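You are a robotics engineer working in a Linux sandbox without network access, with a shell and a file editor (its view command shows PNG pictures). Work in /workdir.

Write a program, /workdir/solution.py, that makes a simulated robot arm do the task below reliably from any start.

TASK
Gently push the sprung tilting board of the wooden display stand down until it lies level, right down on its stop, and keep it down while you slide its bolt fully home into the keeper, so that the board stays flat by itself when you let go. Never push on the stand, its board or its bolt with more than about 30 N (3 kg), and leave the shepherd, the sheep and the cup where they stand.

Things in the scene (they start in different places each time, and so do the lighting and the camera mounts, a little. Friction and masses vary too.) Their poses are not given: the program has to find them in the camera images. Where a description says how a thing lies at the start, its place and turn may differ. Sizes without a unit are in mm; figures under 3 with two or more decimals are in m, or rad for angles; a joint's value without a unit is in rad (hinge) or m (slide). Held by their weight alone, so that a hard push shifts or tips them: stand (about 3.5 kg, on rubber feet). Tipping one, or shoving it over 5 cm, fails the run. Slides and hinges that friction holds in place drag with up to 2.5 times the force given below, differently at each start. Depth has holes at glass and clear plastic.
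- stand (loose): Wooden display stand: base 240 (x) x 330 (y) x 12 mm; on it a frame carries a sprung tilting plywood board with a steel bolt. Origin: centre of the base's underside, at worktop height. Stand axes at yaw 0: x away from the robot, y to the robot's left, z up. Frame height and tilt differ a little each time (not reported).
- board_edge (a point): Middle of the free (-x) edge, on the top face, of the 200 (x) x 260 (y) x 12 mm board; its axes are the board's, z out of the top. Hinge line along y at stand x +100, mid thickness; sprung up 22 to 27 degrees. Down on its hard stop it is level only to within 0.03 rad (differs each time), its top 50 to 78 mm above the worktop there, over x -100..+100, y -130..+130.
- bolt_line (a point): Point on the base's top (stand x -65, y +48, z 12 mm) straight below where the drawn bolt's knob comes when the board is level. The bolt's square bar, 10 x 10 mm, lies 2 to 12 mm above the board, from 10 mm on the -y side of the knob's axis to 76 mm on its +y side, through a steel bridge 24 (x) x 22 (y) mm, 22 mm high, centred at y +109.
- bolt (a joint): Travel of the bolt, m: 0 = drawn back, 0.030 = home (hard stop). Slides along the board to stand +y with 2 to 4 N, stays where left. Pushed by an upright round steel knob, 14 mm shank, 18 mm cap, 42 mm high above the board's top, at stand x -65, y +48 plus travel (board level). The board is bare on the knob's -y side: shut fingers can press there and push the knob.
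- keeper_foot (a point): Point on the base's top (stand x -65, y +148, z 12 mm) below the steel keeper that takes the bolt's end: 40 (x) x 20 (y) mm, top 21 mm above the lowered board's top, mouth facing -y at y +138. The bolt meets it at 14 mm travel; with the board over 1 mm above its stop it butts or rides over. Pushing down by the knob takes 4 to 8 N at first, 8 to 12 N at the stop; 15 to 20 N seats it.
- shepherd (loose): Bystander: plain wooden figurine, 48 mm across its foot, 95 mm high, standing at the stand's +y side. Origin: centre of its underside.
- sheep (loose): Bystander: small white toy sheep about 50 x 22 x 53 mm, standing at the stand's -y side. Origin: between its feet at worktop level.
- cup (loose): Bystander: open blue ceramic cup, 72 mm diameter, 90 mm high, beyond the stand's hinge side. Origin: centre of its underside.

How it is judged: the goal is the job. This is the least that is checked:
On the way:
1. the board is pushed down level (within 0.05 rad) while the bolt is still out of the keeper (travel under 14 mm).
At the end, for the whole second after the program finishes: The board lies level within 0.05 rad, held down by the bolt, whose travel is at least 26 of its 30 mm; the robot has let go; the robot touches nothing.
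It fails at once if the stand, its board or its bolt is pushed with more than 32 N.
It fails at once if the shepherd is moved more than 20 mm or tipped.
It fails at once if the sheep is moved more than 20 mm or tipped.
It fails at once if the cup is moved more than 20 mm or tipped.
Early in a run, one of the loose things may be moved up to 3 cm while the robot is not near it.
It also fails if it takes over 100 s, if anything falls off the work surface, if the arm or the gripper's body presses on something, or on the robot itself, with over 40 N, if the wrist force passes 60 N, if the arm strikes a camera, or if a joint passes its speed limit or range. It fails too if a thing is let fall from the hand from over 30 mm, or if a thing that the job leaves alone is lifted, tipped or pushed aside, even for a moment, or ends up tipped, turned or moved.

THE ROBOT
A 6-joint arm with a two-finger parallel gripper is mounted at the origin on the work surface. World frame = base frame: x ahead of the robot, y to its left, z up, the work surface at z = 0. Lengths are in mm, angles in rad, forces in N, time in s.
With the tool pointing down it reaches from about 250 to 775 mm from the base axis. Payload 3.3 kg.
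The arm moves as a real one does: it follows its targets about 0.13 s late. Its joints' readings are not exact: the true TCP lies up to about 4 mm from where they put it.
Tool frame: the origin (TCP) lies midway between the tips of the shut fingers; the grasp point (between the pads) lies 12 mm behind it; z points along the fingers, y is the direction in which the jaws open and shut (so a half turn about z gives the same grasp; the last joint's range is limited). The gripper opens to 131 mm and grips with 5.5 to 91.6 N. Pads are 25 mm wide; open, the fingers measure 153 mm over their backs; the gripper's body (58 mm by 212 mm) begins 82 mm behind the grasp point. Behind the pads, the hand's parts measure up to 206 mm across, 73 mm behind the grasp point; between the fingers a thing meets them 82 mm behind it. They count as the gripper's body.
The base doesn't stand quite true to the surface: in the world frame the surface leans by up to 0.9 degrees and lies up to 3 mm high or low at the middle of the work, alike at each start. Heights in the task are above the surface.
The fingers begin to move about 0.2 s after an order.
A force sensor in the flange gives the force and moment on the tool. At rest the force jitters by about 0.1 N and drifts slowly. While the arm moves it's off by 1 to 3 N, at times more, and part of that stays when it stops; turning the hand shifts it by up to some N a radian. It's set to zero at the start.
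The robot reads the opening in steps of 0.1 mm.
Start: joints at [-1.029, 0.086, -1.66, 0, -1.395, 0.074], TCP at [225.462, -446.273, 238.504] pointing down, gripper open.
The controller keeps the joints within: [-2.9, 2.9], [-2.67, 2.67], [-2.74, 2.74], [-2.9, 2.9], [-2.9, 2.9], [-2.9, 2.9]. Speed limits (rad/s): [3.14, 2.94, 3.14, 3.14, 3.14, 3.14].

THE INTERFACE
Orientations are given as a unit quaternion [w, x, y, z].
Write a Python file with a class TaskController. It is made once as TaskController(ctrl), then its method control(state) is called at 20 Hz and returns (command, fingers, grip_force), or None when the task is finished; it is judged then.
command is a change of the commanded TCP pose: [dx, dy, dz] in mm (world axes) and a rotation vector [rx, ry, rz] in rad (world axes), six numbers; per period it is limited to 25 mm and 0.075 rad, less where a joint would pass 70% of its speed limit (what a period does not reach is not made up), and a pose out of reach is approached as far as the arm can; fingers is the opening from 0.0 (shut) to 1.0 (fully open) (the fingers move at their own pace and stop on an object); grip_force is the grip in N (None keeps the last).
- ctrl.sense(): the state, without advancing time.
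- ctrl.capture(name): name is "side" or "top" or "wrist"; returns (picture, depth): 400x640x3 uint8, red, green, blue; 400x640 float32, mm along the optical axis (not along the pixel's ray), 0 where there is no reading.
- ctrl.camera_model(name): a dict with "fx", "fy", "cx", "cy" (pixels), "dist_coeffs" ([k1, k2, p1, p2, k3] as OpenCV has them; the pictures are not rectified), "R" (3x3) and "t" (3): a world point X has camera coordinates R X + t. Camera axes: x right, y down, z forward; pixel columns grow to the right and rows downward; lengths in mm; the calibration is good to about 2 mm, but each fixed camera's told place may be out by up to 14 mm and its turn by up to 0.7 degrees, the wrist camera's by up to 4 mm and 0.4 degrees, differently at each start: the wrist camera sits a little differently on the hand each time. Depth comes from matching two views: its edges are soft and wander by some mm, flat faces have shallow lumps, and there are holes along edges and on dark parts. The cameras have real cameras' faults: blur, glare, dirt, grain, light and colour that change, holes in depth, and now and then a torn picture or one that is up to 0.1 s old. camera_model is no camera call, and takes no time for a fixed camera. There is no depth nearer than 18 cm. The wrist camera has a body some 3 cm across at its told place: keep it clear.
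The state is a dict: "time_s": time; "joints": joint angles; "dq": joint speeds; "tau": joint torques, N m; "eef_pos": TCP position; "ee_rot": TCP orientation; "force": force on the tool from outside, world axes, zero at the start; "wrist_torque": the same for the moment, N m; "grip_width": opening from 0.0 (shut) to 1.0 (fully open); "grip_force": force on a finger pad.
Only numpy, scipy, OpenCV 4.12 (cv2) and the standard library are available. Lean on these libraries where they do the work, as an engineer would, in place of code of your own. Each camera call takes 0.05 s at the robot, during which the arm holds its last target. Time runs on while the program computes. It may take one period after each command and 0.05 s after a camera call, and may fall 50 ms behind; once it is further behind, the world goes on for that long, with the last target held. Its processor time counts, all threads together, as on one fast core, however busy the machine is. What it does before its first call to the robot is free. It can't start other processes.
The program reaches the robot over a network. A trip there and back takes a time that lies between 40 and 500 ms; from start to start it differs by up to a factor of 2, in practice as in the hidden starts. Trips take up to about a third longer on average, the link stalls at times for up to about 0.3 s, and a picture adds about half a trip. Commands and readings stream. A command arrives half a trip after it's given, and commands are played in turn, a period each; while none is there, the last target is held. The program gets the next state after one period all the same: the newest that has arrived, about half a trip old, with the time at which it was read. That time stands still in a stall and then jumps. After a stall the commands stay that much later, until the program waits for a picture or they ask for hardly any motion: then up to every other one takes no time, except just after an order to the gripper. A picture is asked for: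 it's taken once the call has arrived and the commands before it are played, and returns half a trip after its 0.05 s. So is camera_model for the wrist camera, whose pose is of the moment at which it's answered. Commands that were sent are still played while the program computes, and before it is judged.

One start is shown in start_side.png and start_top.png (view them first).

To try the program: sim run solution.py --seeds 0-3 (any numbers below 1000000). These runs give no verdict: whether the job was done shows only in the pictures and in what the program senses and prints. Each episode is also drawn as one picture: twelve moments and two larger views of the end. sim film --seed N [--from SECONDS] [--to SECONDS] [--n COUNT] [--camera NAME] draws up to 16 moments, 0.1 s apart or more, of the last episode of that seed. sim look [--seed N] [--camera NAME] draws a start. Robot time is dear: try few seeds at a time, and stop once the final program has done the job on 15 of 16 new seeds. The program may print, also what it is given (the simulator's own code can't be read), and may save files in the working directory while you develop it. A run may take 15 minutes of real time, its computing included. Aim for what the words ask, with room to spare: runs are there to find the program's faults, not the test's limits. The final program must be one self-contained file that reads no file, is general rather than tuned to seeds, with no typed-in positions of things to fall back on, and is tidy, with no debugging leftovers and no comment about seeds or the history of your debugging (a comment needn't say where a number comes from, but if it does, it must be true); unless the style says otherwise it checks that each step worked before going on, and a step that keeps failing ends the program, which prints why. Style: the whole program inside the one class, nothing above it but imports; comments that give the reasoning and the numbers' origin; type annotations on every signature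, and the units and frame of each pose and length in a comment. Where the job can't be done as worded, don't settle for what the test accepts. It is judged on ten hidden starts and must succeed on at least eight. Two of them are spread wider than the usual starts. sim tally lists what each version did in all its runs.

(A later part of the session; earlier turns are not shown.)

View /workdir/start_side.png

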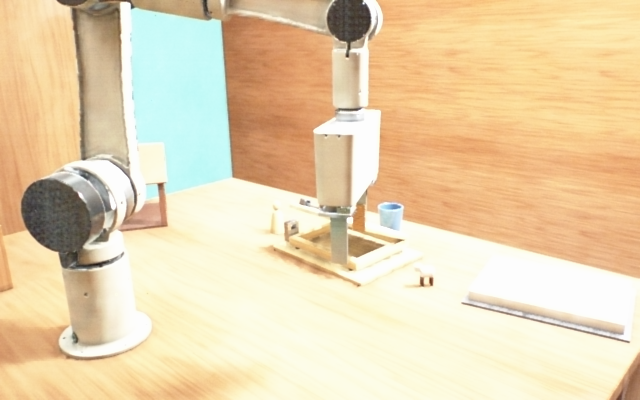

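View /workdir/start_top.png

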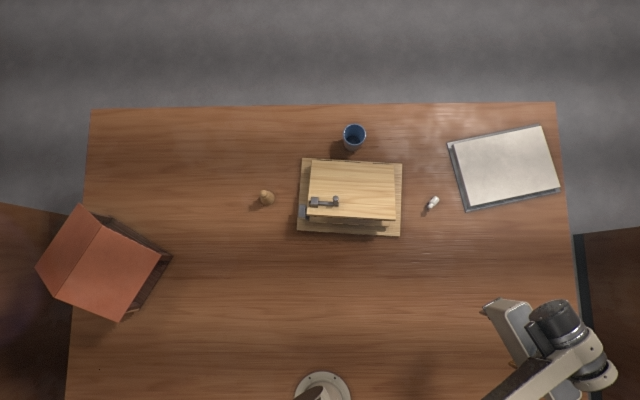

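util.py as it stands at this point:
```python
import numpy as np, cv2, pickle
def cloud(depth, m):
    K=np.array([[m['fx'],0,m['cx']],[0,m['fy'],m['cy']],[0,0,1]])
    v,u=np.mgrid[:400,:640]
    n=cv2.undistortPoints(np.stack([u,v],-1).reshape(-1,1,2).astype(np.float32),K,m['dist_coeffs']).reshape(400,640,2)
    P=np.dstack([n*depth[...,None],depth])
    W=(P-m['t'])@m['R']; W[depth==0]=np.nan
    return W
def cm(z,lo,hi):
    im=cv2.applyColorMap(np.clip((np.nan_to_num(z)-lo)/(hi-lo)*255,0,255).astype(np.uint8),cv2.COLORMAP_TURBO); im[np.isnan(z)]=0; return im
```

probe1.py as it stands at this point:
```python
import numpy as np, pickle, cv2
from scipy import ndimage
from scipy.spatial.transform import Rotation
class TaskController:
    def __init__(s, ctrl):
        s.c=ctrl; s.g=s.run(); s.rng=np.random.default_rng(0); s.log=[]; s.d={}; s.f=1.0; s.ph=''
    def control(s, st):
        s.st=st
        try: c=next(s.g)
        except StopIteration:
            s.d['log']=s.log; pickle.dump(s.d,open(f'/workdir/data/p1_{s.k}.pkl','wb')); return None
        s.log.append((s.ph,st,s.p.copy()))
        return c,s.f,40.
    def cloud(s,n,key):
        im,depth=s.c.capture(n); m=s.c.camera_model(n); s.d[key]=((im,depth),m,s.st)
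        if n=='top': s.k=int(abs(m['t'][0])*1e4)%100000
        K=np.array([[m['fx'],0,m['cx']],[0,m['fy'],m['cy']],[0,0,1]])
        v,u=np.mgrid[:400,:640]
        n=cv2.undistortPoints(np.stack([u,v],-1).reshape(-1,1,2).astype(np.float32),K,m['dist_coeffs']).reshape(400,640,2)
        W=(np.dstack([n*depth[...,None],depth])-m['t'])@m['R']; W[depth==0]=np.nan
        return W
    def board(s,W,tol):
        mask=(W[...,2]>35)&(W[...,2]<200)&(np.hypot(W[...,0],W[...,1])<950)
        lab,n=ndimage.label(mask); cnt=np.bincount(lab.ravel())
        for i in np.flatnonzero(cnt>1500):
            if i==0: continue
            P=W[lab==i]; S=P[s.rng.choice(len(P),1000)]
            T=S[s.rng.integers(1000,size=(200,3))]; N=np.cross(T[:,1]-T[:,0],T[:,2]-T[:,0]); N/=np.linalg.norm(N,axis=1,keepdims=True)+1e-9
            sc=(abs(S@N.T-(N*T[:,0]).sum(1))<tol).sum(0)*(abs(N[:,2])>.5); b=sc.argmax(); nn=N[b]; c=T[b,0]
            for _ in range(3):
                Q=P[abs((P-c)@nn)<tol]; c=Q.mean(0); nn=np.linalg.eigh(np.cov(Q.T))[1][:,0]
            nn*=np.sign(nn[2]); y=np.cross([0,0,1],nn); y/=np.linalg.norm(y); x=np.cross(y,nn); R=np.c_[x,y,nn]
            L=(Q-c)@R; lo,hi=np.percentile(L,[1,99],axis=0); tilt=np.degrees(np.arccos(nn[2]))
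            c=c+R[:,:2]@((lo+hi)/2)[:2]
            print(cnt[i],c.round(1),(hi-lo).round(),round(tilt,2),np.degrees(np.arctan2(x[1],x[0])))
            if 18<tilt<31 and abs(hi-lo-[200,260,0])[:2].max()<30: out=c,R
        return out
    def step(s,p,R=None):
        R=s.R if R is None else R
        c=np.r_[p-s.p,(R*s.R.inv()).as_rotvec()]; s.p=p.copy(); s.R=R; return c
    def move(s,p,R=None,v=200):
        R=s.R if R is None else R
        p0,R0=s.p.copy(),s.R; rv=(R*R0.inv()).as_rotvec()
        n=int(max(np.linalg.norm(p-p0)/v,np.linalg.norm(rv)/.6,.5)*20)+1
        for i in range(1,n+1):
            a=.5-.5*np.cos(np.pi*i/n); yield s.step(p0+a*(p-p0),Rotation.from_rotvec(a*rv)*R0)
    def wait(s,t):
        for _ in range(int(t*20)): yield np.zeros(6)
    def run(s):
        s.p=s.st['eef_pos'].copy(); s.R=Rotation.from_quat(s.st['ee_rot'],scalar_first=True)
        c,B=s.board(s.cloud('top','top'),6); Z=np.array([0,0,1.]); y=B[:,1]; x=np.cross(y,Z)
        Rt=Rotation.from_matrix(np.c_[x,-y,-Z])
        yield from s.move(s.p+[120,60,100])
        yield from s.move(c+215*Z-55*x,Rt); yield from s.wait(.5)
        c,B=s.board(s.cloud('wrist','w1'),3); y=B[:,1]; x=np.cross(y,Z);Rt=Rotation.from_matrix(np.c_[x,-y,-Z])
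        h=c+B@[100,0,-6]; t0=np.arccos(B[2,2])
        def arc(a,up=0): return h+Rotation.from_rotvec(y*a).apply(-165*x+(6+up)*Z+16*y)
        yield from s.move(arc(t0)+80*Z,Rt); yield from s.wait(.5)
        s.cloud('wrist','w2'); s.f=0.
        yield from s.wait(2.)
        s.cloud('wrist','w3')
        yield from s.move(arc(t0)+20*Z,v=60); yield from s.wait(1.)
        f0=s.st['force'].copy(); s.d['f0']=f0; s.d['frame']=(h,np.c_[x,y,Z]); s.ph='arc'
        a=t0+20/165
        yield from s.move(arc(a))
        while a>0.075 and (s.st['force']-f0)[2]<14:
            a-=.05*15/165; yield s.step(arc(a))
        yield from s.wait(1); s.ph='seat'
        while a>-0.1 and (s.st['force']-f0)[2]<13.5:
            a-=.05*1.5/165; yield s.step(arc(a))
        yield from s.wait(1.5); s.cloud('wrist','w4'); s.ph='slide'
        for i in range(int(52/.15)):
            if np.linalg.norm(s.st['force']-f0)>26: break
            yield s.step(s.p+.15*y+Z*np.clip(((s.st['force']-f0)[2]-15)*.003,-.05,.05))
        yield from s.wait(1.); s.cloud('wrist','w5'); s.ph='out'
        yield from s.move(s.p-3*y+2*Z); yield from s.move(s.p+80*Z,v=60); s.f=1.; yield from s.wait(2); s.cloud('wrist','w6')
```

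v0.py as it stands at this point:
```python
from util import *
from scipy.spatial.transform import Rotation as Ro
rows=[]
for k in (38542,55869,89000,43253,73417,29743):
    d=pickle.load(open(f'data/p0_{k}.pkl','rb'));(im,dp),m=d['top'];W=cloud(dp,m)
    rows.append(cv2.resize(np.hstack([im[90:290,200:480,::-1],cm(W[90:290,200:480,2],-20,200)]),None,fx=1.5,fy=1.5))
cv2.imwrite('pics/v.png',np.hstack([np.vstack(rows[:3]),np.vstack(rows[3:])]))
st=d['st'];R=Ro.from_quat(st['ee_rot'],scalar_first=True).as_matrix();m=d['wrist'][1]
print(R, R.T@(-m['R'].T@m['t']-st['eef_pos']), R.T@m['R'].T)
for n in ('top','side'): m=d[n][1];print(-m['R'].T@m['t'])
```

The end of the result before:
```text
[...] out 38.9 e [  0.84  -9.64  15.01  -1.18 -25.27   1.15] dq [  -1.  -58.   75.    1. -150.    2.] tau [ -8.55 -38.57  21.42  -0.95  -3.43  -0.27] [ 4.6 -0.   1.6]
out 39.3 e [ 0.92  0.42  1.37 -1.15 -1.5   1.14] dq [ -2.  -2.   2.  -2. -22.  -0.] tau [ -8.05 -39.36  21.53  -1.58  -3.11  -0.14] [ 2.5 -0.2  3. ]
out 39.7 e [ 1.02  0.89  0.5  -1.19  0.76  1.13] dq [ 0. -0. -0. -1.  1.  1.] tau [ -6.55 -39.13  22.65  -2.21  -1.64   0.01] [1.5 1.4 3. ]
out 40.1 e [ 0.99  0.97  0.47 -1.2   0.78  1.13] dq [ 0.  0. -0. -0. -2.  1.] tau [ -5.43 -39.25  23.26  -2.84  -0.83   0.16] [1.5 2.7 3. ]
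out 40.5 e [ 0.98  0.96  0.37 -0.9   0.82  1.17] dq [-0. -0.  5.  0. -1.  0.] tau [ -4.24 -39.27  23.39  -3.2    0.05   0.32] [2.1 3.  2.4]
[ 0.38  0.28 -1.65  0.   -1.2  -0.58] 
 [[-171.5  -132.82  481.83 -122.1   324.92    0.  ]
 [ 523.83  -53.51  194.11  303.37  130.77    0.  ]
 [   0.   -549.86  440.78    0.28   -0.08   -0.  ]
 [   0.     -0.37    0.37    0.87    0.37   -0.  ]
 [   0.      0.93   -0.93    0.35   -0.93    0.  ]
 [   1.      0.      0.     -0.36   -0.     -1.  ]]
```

```bash
cd /workdir; python3 - <<'E'
s=open('probe1.py').read()
i=s.index("        c,B=s.board(s.cloud('wrist','w1'),3)")
s=s[:i]+'''        W=s.cloud('wrist','w1'); c,B=s.board(W,3)
        P=W[abs(W[...,2])<20][::5]; Q=P
        for tol in (8,4,2,2,2):
            m=Q.mean(0); Z=np.linalg.eigh(np.cov(Q.T))[1][:,0]; Q=P[abs((P-m)@Z)<tol]
        Z=Z*np.sign(Z[2]); print('table',Z)
        y=np.cross(Z,B[:,2]); y/=np.linalg.norm(y); x=np.cross(y,Z);Rt=Rotation.from_matrix(np.c_[x,-y,-Z])
        h=c+np.cross(y,B[:,2])*100-6*B[:,2]; t0=np.arccos(B[:,2]@Z)
        def arc(a,up=0): return h+Rotation.from_rotvec(y*a).apply(-165*x+(6+up)*Z+20*y)
        s.f=0.; a=t0+20/165
        yield from s.move(arc(a)+10*Z,Rt,v=80); yield from s.move(arc(a)); yield from s.wait(1.)
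        f0=s.st['force'].copy(); s.d['f0']=f0; s.d['frame']=(h,np.c_[x,y,Z]); s.ph='arc'
        while a>-0.1 and (s.st['force']-f0)[2]<12:
            a-=.05*np.clip(2*(a*165-8),1,18)/165; yield s.step(arc(a))
        s.ph='seat'
        yield from s.wait(1.5); s.cloud('wrist','w4'); s.ph='slide'
        for i in range(int(50/.15)):
            if np.linalg.norm(s.st['force']-f0)>25: break
            s.f+=.3/131
            yield np.zeros(6)
        yield from s.wait(1.); s.cloud('wrist','w5'); s.ph='out'; s.f-=6/131; yield from s.wait(1.)
        for i in range(120): yield s.step(s.p+.05*Z)
        s.ph=''
        yield from s.move(s.p+80*Z,v=60);yield from s.move(s.p+100*Z); s.f=1.; yield from s.wait(1.5); s.cloud('wrist','w6')
'''
open('probe2.py','w').write(s.replace('p1_','p2_'))
E
sim run probe2.py --seeds 0-2; cat > v2.py <<'E'
from util import *
np.set_printoptions(suppress=True,precision=2,linewidth=200)
rows=[]
for k in (38542,55869,89000):
    d=pickle.load(open(f'data/p2_{k}.pkl','rb'))
    rows.append(np.hstack([d[w][0][0][...,::-1] for w in ('w4','w5','w6')]))
    h,S=d['frame'];print(k)
    for i,(ph,st,p) in enumerate(d['log']):
        if ph in('seat','slide','out') and i%10==0: print(ph,round(st['time_s'],1),round(((p-h)@S)[2],2),(st['eef_pos']-h)@S,((st['force']-d['f0'])@S).round(1),round(st['grip_width']*65.5,1),round(st['grip_force'],1))
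cv2.imwrite('pics/v.png',np.vstack(rows))
E
python3 v2.py
```

View /workdir/pics/v.png

```text
seed 0: ran (56.44 s, 0.17 s of it while the program computed)
  peaks (forces smoothed over 0.04 s; joint_speed as a share of its limit): {'wrist_N': 26.66, 'joint_speed': 0.19}
  printed:
    5527 [641.3 -24.5 110.8] [189. 248.  11.] 25.61 -16.885266523043704
    1610 [489.8 738.  172. ] [103. 213.   9.] 32.05 59.734855124352485
    3504 [378.2 558.3 174.1] [ 99. 208.  11.] 30.95 -121.27765400750842
    41089 [631.4 -26.6 113.9] [193. 248.   4.] 25.12 -16.189089184079982
    table [-0.00484135  0.0024117   0.99998537]
seed 1: ran (61.38 s, 0.17 s of it while the program computed)
  peaks (forces smoothed over 0.04 s; joint_speed as a share of its limit): {'wrist_N': 27.4, 'joint_speed': 0.2}
  printed:
    4776 [574.7 245.9  90.1] [189. 246.  11.] 23.73 54.26920546199091
    1658 [461.9 749.1 170.6] [112. 206.  10.] 30.7 58.507312906657866
    3538 [359.9 575.7 172. ] [105. 207.  11.] 32.31 -121.0763025308115
    2470 [424.8 472.5 154.5] [22. 36.  5.] 32.33 -120.44719304367521
    42685 [580.6 225.5 101.5] [192. 247.   4.] 24.15 55.249209130779164
    table [-0.00197263  0.00726592  0.99997166]
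seed 2: ran (56.75 s, 0.17 s of it while the program computed)
  peaks (forces smoothed over 0.04 s; joint_speed as a share of its limit): {'wrist_N': 42.08, 'joint_speed': 0.19}
  printed:
    5237 [668.6  15.7 110.6] [190. 244.  11.] 24.35 -23.066178732229957
    1583 [487.2 741.1 175.3] [ 95. 210.   8.] 30.44 59.17248544717599
    3049 [378.1 556.5 176.8] [ 92. 203.  11.] 31.72 -121.46142162952904
    39790 [653.7  12.5 105. ] [194. 249.   4.] 24.46 -22.83089704219307
    table [-0.00340355  0.01044694  0.99993964]
seed 0 drawn, picture: /workdir/pics/film_11_0.png
seed 1 drawn, picture: /workdir/pics/film_11_1.png
seed 2 drawn, picture: /workdir/pics/film_11_2.png
3 run
38542
seat 26.2 2.71 [-163.83   19.68    8.27] [-5.6 -2.7 13.9] 0.2 6.9
seat 26.7 2.71 [-163.83   19.65    8.25] [-5.2 -2.9 14. ] 0.2 7.0
seat 27.2 2.71 [-163.83   19.67    8.25] [-5.5 -3.2 14.2] 0.2 7.0
slide 28.4 2.71 [-163.85   19.68    8.24] [-5.7 -2.7 14.5] 0.2 7.0
slide 29.0 2.71 [-163.7    19.89    8.25] [-4.6 -1.1 13.9] 0.7 6.9
slide 29.5 2.71 [-163.21   20.29    8.27] [-3.4  0.4 13.2] 2.1 6.6
slide 30.0 2.71 [-162.87   20.5     8.28] [-1.9  1.7 13. ] 3.7 6.5
slide 30.5 2.71 [-162.64   20.63    8.3 ] [-1.3  3.  12.9] 5.2 6.4
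slide 31.0 2.71 [-162.53   20.93    8.32] [-0.5  3.6 12.8] 6.7 6.3
slide 31.6 2.71 [-162.47   21.04    8.31] [-0.3  4.5 13. ] 8.2 6.3
slide 32.0 2.71 [-162.42   21.1     8.32] [-0.6  5.4 13. ] 9.7 6.4
slide 32.5 2.71 [-162.41   21.11    8.31] [ 0.1  5.9 12.9] 11.0 6.4
slide 33.0 2.71 [-162.37   21.34    8.32] [-0.1  4.  13.3] 12.6 8.0
slide 33.5 2.71 [-162.38   21.32    8.32] [ 0.   4.4 13. ] 14.2 8.1
slide 34.0 2.71 [-162.38   21.36    8.33] [-0.3  5.4 13. ] 15.7 8.3
slide 34.4 2.71 [-162.37   21.36    8.32] [ 0.   6.6 13. ] 16.8 8.3
slide 35.0 2.71 [-162.37   21.37    8.33] [ 0.2  7.3 13.2] 18.7 8.6
slide 35.5 2.71 [-162.36   21.49    8.33] [-0.   7.3 13.2] 20.2 8.8
slide 36.0 2.71 [-162.35   21.58    8.32] [-0.6  7.7 13.7] 21.7 9.1
slide 36.5 2.71 [-162.33   21.66    8.35] [ 0.5  8.9 13.2] 23.2 9.0
slide 37.0 2.71 [-162.34   21.72    8.33] [ 0.3  8.7 13.2] 24.7 9.4
slide 37.5 2.71 [-162.33   21.77    8.32] [ 0.3  9.2 13.5] 26.0 9.5
slide 38.0 2.71 [-162.32   21.8     8.32] [-0.3  9.8 14.1] 27.7 9.6
slide 38.5 2.71 [-162.31   21.78    8.34] [ 0.3  9.  14.4] 29.0 9.4
slide 39.0 2.71 [-162.3    21.81    8.35] [ 0.5  9.6 14.1] 30.7 9.9
slide 39.5 2.71 [-162.3    21.85    8.35] [-0.2 11.  14.3] 32.2 9.9
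slide 40.0 2.71 [-162.28   21.88    8.37] [-0.7 11.4 14.8] 33.7 10.2
slide 40.5 2.71 [-162.29   21.89    8.36] [-0.1 11.  15.1] 35.2 10.2
slide 41.0 2.71 [-162.29   21.74    8.36] [ 0.   2.1 15.5] 36.6 14.2
slide 41.5 2.71 [-162.01   20.66    8.4 ] [ -3.1 -10.4  13.8] 38.1 14.5
slide 42.0 2.71 [-161.87   19.51    8.35] [ -3.3 -19.3  16.1] 39.5 14.8
slide 42.5 2.71 [-161.75   19.08    8.33] [  0.1 -19.5  15. ] 41.0 14.2
out 43.9 2.71 [-161.72   19.03    8.32] [  0.8 -17.9  14.9] 41.5 13.7
out 44.4 2.71 [-161.8    19.44    8.29] [ 1.  -3.4 12.6] 39.4 6.5
out 44.9 2.81 [-161.85   19.49    8.28] [ 0.3 -4.1 13.2] 38.8 6.7
out 45.4 3.31 [-161.85   19.46    8.29] [ 0.6 -4.  13.2] 38.8 6.7
out 45.9 3.81 [-161.82   19.49    8.3 ] [ 0.8 -4.  13. ] 38.8 6.7
out 46.4 4.31 [-161.84   19.48    8.28] [ 0.6 -4.3 13. ] 38.8 6.7
out 46.9 4.81 [-161.84   19.5     8.29] [ 0.5 -4.  13.1] 38.8 6.7
out 47.4 5.31 [-161.84   19.47    8.29] [ 0.3 -3.8 13.1] 38.8 6.7
out 47.9 5.81 [-161.85   19.48    8.3 ] [ 1.6 -3.5 13. ] 38.8 6.6
out 48.4 6.31 [-161.88   19.48    8.29] [ 2.3 -3.5 12.7] 38.8 6.5
out 48.9 6.81 [-161.91   19.47    8.32] [ 4.2 -3.1 12.3] 38.8 6.3
out 49.4 7.31 [-161.92   19.44    8.32] [ 4.9 -2.8 12.1] 38.8 6.2
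out 49.9 7.81 [-161.98   19.42    8.32] [ 6.  -2.4 11.9] 38.8 6.1
out 50.4 8.31 [-162.04   19.41    8.41] [ 7.  -1.8 10.1] 38.7 4.9
55869
seat 29.7 -0.19 [-164.56   19.58    3.67] [ 0.1  4.2 13. ] 0.2 6.6
seat 30.2 -0.19 [-164.57   19.56    3.62] [-0.6  4.5 15. ] 0.2 7.5
seat 30.7 -0.19 [-164.57   19.59    3.61] [-0.6  4.2 14.9] 0.2 7.5
slide 32.1 -0.19 [-164.57   19.56    3.61] [-0.6  4.4 15. ] 0.2 7.5
slide 32.6 -0.19 [-164.57   19.32    3.65] [-0.3  3.4 14.2] 0.5 7.2
slide 33.1 -0.19 [-164.58   18.13    3.71] [ 0.   0.1 12.2] 1.8 6.0
slide 33.6 -0.19 [-164.56   16.84    3.81] [ 0.6 -5.3  9.4] 3.2 4.7
slide 34.1 -0.19 [-164.66   16.45    3.82] [ 0.4 -7.   8.5] 4.8 4.4
slide 34.6 -0.19 [-164.73   15.67    3.79] [ 0.9 -9.3 10.1] 6.2 5.1
slide 35.1 -0.19 [-164.81   15.52    3.8 ] [ 0.4 -9.7 10. ] 7.8 5.1
slide 35.6 -0.19 [-164.81   15.48    3.82] [ -0.3 -10.3  10.1] 9.3 5.2
slide 36.1 -0.19 [-164.84   15.45    3.8 ] [  0.  -10.1  10.4] 10.6 5.2
slide 36.6 -0.19 [-164.87   15.21    3.83] [  0.3 -11.5  10.1] 12.3 6.0
slide 37.1 -0.19 [-164.87   15.03    3.86] [  0.3 -12.2  10.3] 13.8 6.2
slide 37.6 -0.19 [-164.91   15.01    3.82] [  0.5 -13.   10.3] 15.3 6.2
slide 38.1 -0.19 [-164.9    15.      3.85] [  0.3 -12.5  10.7] 16.8 6.4
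slide 38.6 -0.19 [-164.9    14.96    3.87] [  0.7 -12.3  10.6] 18.2 6.4
slide 38.9 -0.19 [-164.9    14.95    3.88] [  0.7 -12.4  10.7] 19.1 6.5
slide 39.6 -0.19 [-164.91   14.94    3.87] [  1.1 -12.7  11.1] 20.8 6.5
slide 40.1 -0.19 [-164.91   14.92    3.89] [  0.6 -12.9  11.1] 22.2 6.6
slide 40.6 -0.19 [-164.89   14.8     3.9 ] [  1.  -12.5  11.5] 23.7 6.8
slide 41.1 -0.19 [-164.93   14.67    3.89] [  1.6 -13.2  11.4] 25.2 6.8
slide 41.6 -0.19 [-164.91   14.65    3.92] [  1.1 -13.1  11.8] 26.7 6.9
slide 42.1 -0.19 [-164.91   14.65    3.9 ] [  0.9 -14.7  12.3] 28.2 7.0
slide 42.6 -0.19 [-164.9    14.58    3.9 ] [  0.9 -14.7  12.3] 29.8 7.1
slide 43.1 -0.19 [-164.89   14.56    3.94] [  0.6 -14.2  12.4] 31.2 7.2
slide 43.6 -0.19 [-164.88   14.44    3.93] [  1.1 -14.5  13. ] 32.8 7.4
slide 44.1 -0.19 [-164.91   14.44    3.93] [  1.2 -14.1  13.4] 34.2 7.5
slide 44.6 -0.19 [-164.92   14.42    3.94] [  1.1 -14.8  12.8] 35.8 7.6
slide 45.1 -0.19 [-164.92   14.4     3.94] [  1.3 -15.6  13.5] 37.2 7.7
slide 45.6 -0.19 [-164.9    14.36    3.95] [  1.5 -15.4  13.4] 38.8 7.8
slide 46.1 -0.19 [-164.9    14.23    3.97] [  1.4 -15.6  13.7] 40.3 7.9
slide 46.6 -0.19 [-164.88   13.37    4.05] [  1.4 -19.6  14.1] 41.6 10.1
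slide 47.1 -0.19 [-164.88   12.68    4.12] [  2.5 -19.8  14.7] 43.2 11.6
slide 47.6 -0.19 [-164.88   12.62    4.12] [  2.4 -22.6  14.7] 44.2 11.9
out 49.0 -0.19 [-164.88   12.72    4.1 ] [  2.6 -18.7  15.4] 44.3 11.8
out 49.5 -0.19 [-165.05   15.11    3.69] [-1.3  3.2 17.6] 41.4 10.0
out 49.9 0.26 [-165.06   15.1     3.68] [-1.3  3.4 17.6] 41.4 10.0
out 50.5 0.76 [-165.05   15.13    3.7 ] [-0.2  3.  17.3] 41.4 9.9
out 51.0 1.26 [-165.11   15.15    3.7 ] [ 1.6  1.9 16.5] 41.4 9.7
out 51.5 1.76 [-165.09   15.14    3.73] [ 2.2  1.7 16.5] 41.4 9.6
out 52.0 2.26 [-165.1    15.17    3.73] [ 3.2  1.  16.6] 41.4 9.5
out 52.5 2.76 [-165.13   15.17    3.75] [ 4.9  0.3 15.7] 41.4 9.3
out 53.0 3.26 [-165.16   15.19    3.74] [ 5.6 -0.  15.5] 41.4 9.2
out 53.5 3.76 [-165.18   15.21    3.76] [ 7.2 -0.9 15. ] 41.4 9.0
out 54.0 4.26 [-165.21   15.21    3.76] [ 8.2 -1.6 14.9] 41.4 8.9
out 54.5 4.76 [-165.22   15.21    3.78] [ 9.  -2.  14.2] 41.4 8.8
out 55.0 5.26 [-165.23   15.26    3.86] [ 9.7 -3.3 12.1] 41.4 7.8
out 55.5 5.76 [-165.25   15.28    3.95] [10.6 -3.5  8.4] 41.4 6.2
89000
seat 24.7 4.97 [-162.32   20.18   11.18] [ 3.  -4.1 14. ] 0.2 6.9
seat 25.2 4.97 [-162.3    20.18   11.15] [ 3.  -4.  14.9] 0.2 7.4
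seat 25.7 4.97 [-162.31   20.17   11.13] [ 2.8 -4.  14.5] 0.2 7.4
slide 27.5 4.97 [-162.29   20.17   11.14] [ 3.1 -4.  14.8] 0.2 7.4
slide 28.1 4.97 [-162.34   20.26   11.1 ] [ 2.9 -3.8 16.3] 0.6 8.0
slide 28.6 4.97 [-162.5    20.41   11.07] [ 0.9 -3.5 16.4] 2.1 8.2
slide 29.1 4.97 [-162.57   20.38   11.03] [ 0.2 -3.4 17. ] 3.5 8.7
slide 29.6 4.97 [-162.57   20.38   11.03] [ 0.3 -3.6 17.8] 4.9 8.8
slide 30.1 4.97 [-162.59   20.38   11.03] [-0.1 -4.1 17.5] 6.4 8.8
slide 30.6 4.97 [-162.56   20.38   11.04] [ 0.3 -3.4 17.5] 7.8 8.7
slide 31.0 4.97 [-162.56   20.36   11.04] [-0.2 -4.4 17.2] 9.3 9.3
slide 31.6 4.97 [-162.56   20.36   11.04] [ 0.2 -5.3 17.2] 10.5 9.7
slide 32.1 4.97 [-162.56   20.35   11.02] [-0.2 -5.1 17.2] 12.0 9.6
slide 32.6 4.97 [-162.58   20.35   11.02] [-0.  -4.7 17.1] 13.4 9.6
slide 33.0 4.97 [-162.58   20.37   11.03] [-0.3 -5.2 17.7] 14.9 9.7
slide 33.6 4.97 [-162.6    20.33   11.01] [-0.2 -4.9 18.1] 16.4 10.0
slide 34.1 4.97 [-162.62   20.33   10.99] [-0.1 -4.8 18.4] 18.0 10.0
slide 34.5 4.97 [-162.62   20.34   10.99] [ 0.2 -4.7 18.1] 19.1 10.0
slide 35.1 4.97 [-162.59   20.35   11.02] [-0.2 -5.  17.7] 20.9 10.0
slide 35.5 4.97 [-162.6    20.34   11.  ] [-0.2 -4.7 17.6] 22.3 10.0
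slide 36.1 4.97 [-162.6    20.33   11.  ] [-0.4 -4.9 18.1] 23.9 10.0
slide 36.6 4.97 [-162.62   20.34   11.02] [-0.1 -5.  18. ] 25.5 10.0
slide 37.0 4.97 [-162.6    20.34   11.01] [-0.2 -4.6 18. ] 26.6 10.0
slide 37.6 4.97 [-162.59   20.32   11.02] [ 0.  -5.  18.2] 28.5 10.1
slide 38.1 4.97 [-162.61   20.32   11.  ] [-0.1 -5.  18.4] 30.0 10.1
slide 38.6 4.97 [-162.61   20.32   11.  ] [-0.  -4.1 18. ] 31.5 10.0
slide 39.1 4.97 [-162.61   20.35   11.01] [-0.1 -4.3 18. ] 32.9 10.1
slide 39.6 4.97 [-162.59   20.35   11.02] [-0.2 -4.6 18.1] 34.5 10.1
slide 40.1 4.97 [-162.6    20.37   11.02] [-0.5 -4.4 18. ] 35.9 10.1
slide 40.5 4.97 [-162.63   20.34   10.99] [-0.3 -4.5 17.8] 37.3 10.1
slide 41.1 4.97 [-162.59   20.33   11.02] [-0.7 -5.4 17.9] 39.1 10.6
slide 41.5 4.97 [-162.51   19.34   10.82] [ -2.  -16.9  24.3] 40.4 14.2
slide 42.0 4.97 [-162.45   18.08   10.83] [ -3.  -24.9  27.6] 41.8 16.4
out 43.8 4.97 [-162.42   17.27   10.87] [ -2.4 -29.1  29.8] 42.7 18.2
out 44.2 4.97 [-162.42   17.28   10.88] [ -2.3 -29.1  29.5] 42.7 18.2
out 44.8 5.12 [-162.6    19.42   10.71] [ 0.  -3.  26.5] 39.9 14.2
out 45.3 5.62 [-162.58   19.41   10.73] [ 0.2 -3.  26.6] 39.9 14.2
out 45.8 6.12 [-162.59   19.42   10.72] [ 0.2 -3.3 26.6] 39.9 14.2
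out 46.3 6.62 [-162.58   19.41   10.73] [ 0.3 -3.1 26.3] 39.9 14.2
out 46.8 7.12 [-162.6    19.42   10.72] [ 0.3 -2.9 26.6] 39.9 14.2
out 47.3 7.62 [-162.59   19.42   10.74] [ 0.1 -3.  26.5] 39.9 14.2
out 47.8 8.12 [-162.59   19.42   10.71] [ 0.3 -3.  26.4] 39.9 14.2
out 48.3 8.62 [-162.58   19.42   10.73] [ 0.3 -2.8 26.5] 39.9 14.2
out 48.8 9.12 [-162.62   19.39   10.69] [ 0.3 -2.8 26.4] 39.9 14.2
out 49.3 9.62 [-162.61   19.4    10.79] [ 1.1 -2.  24.5] 39.9 13.3
out 49.7 10.12 [-162.61   19.39   10.85] [ 1.4 -1.9 22.7] 39.9 12.5
out 50.3 10.62 [-162.64   19.41   11.02] [ 3.1 -1.8 18.6] 39.9 10.8
```

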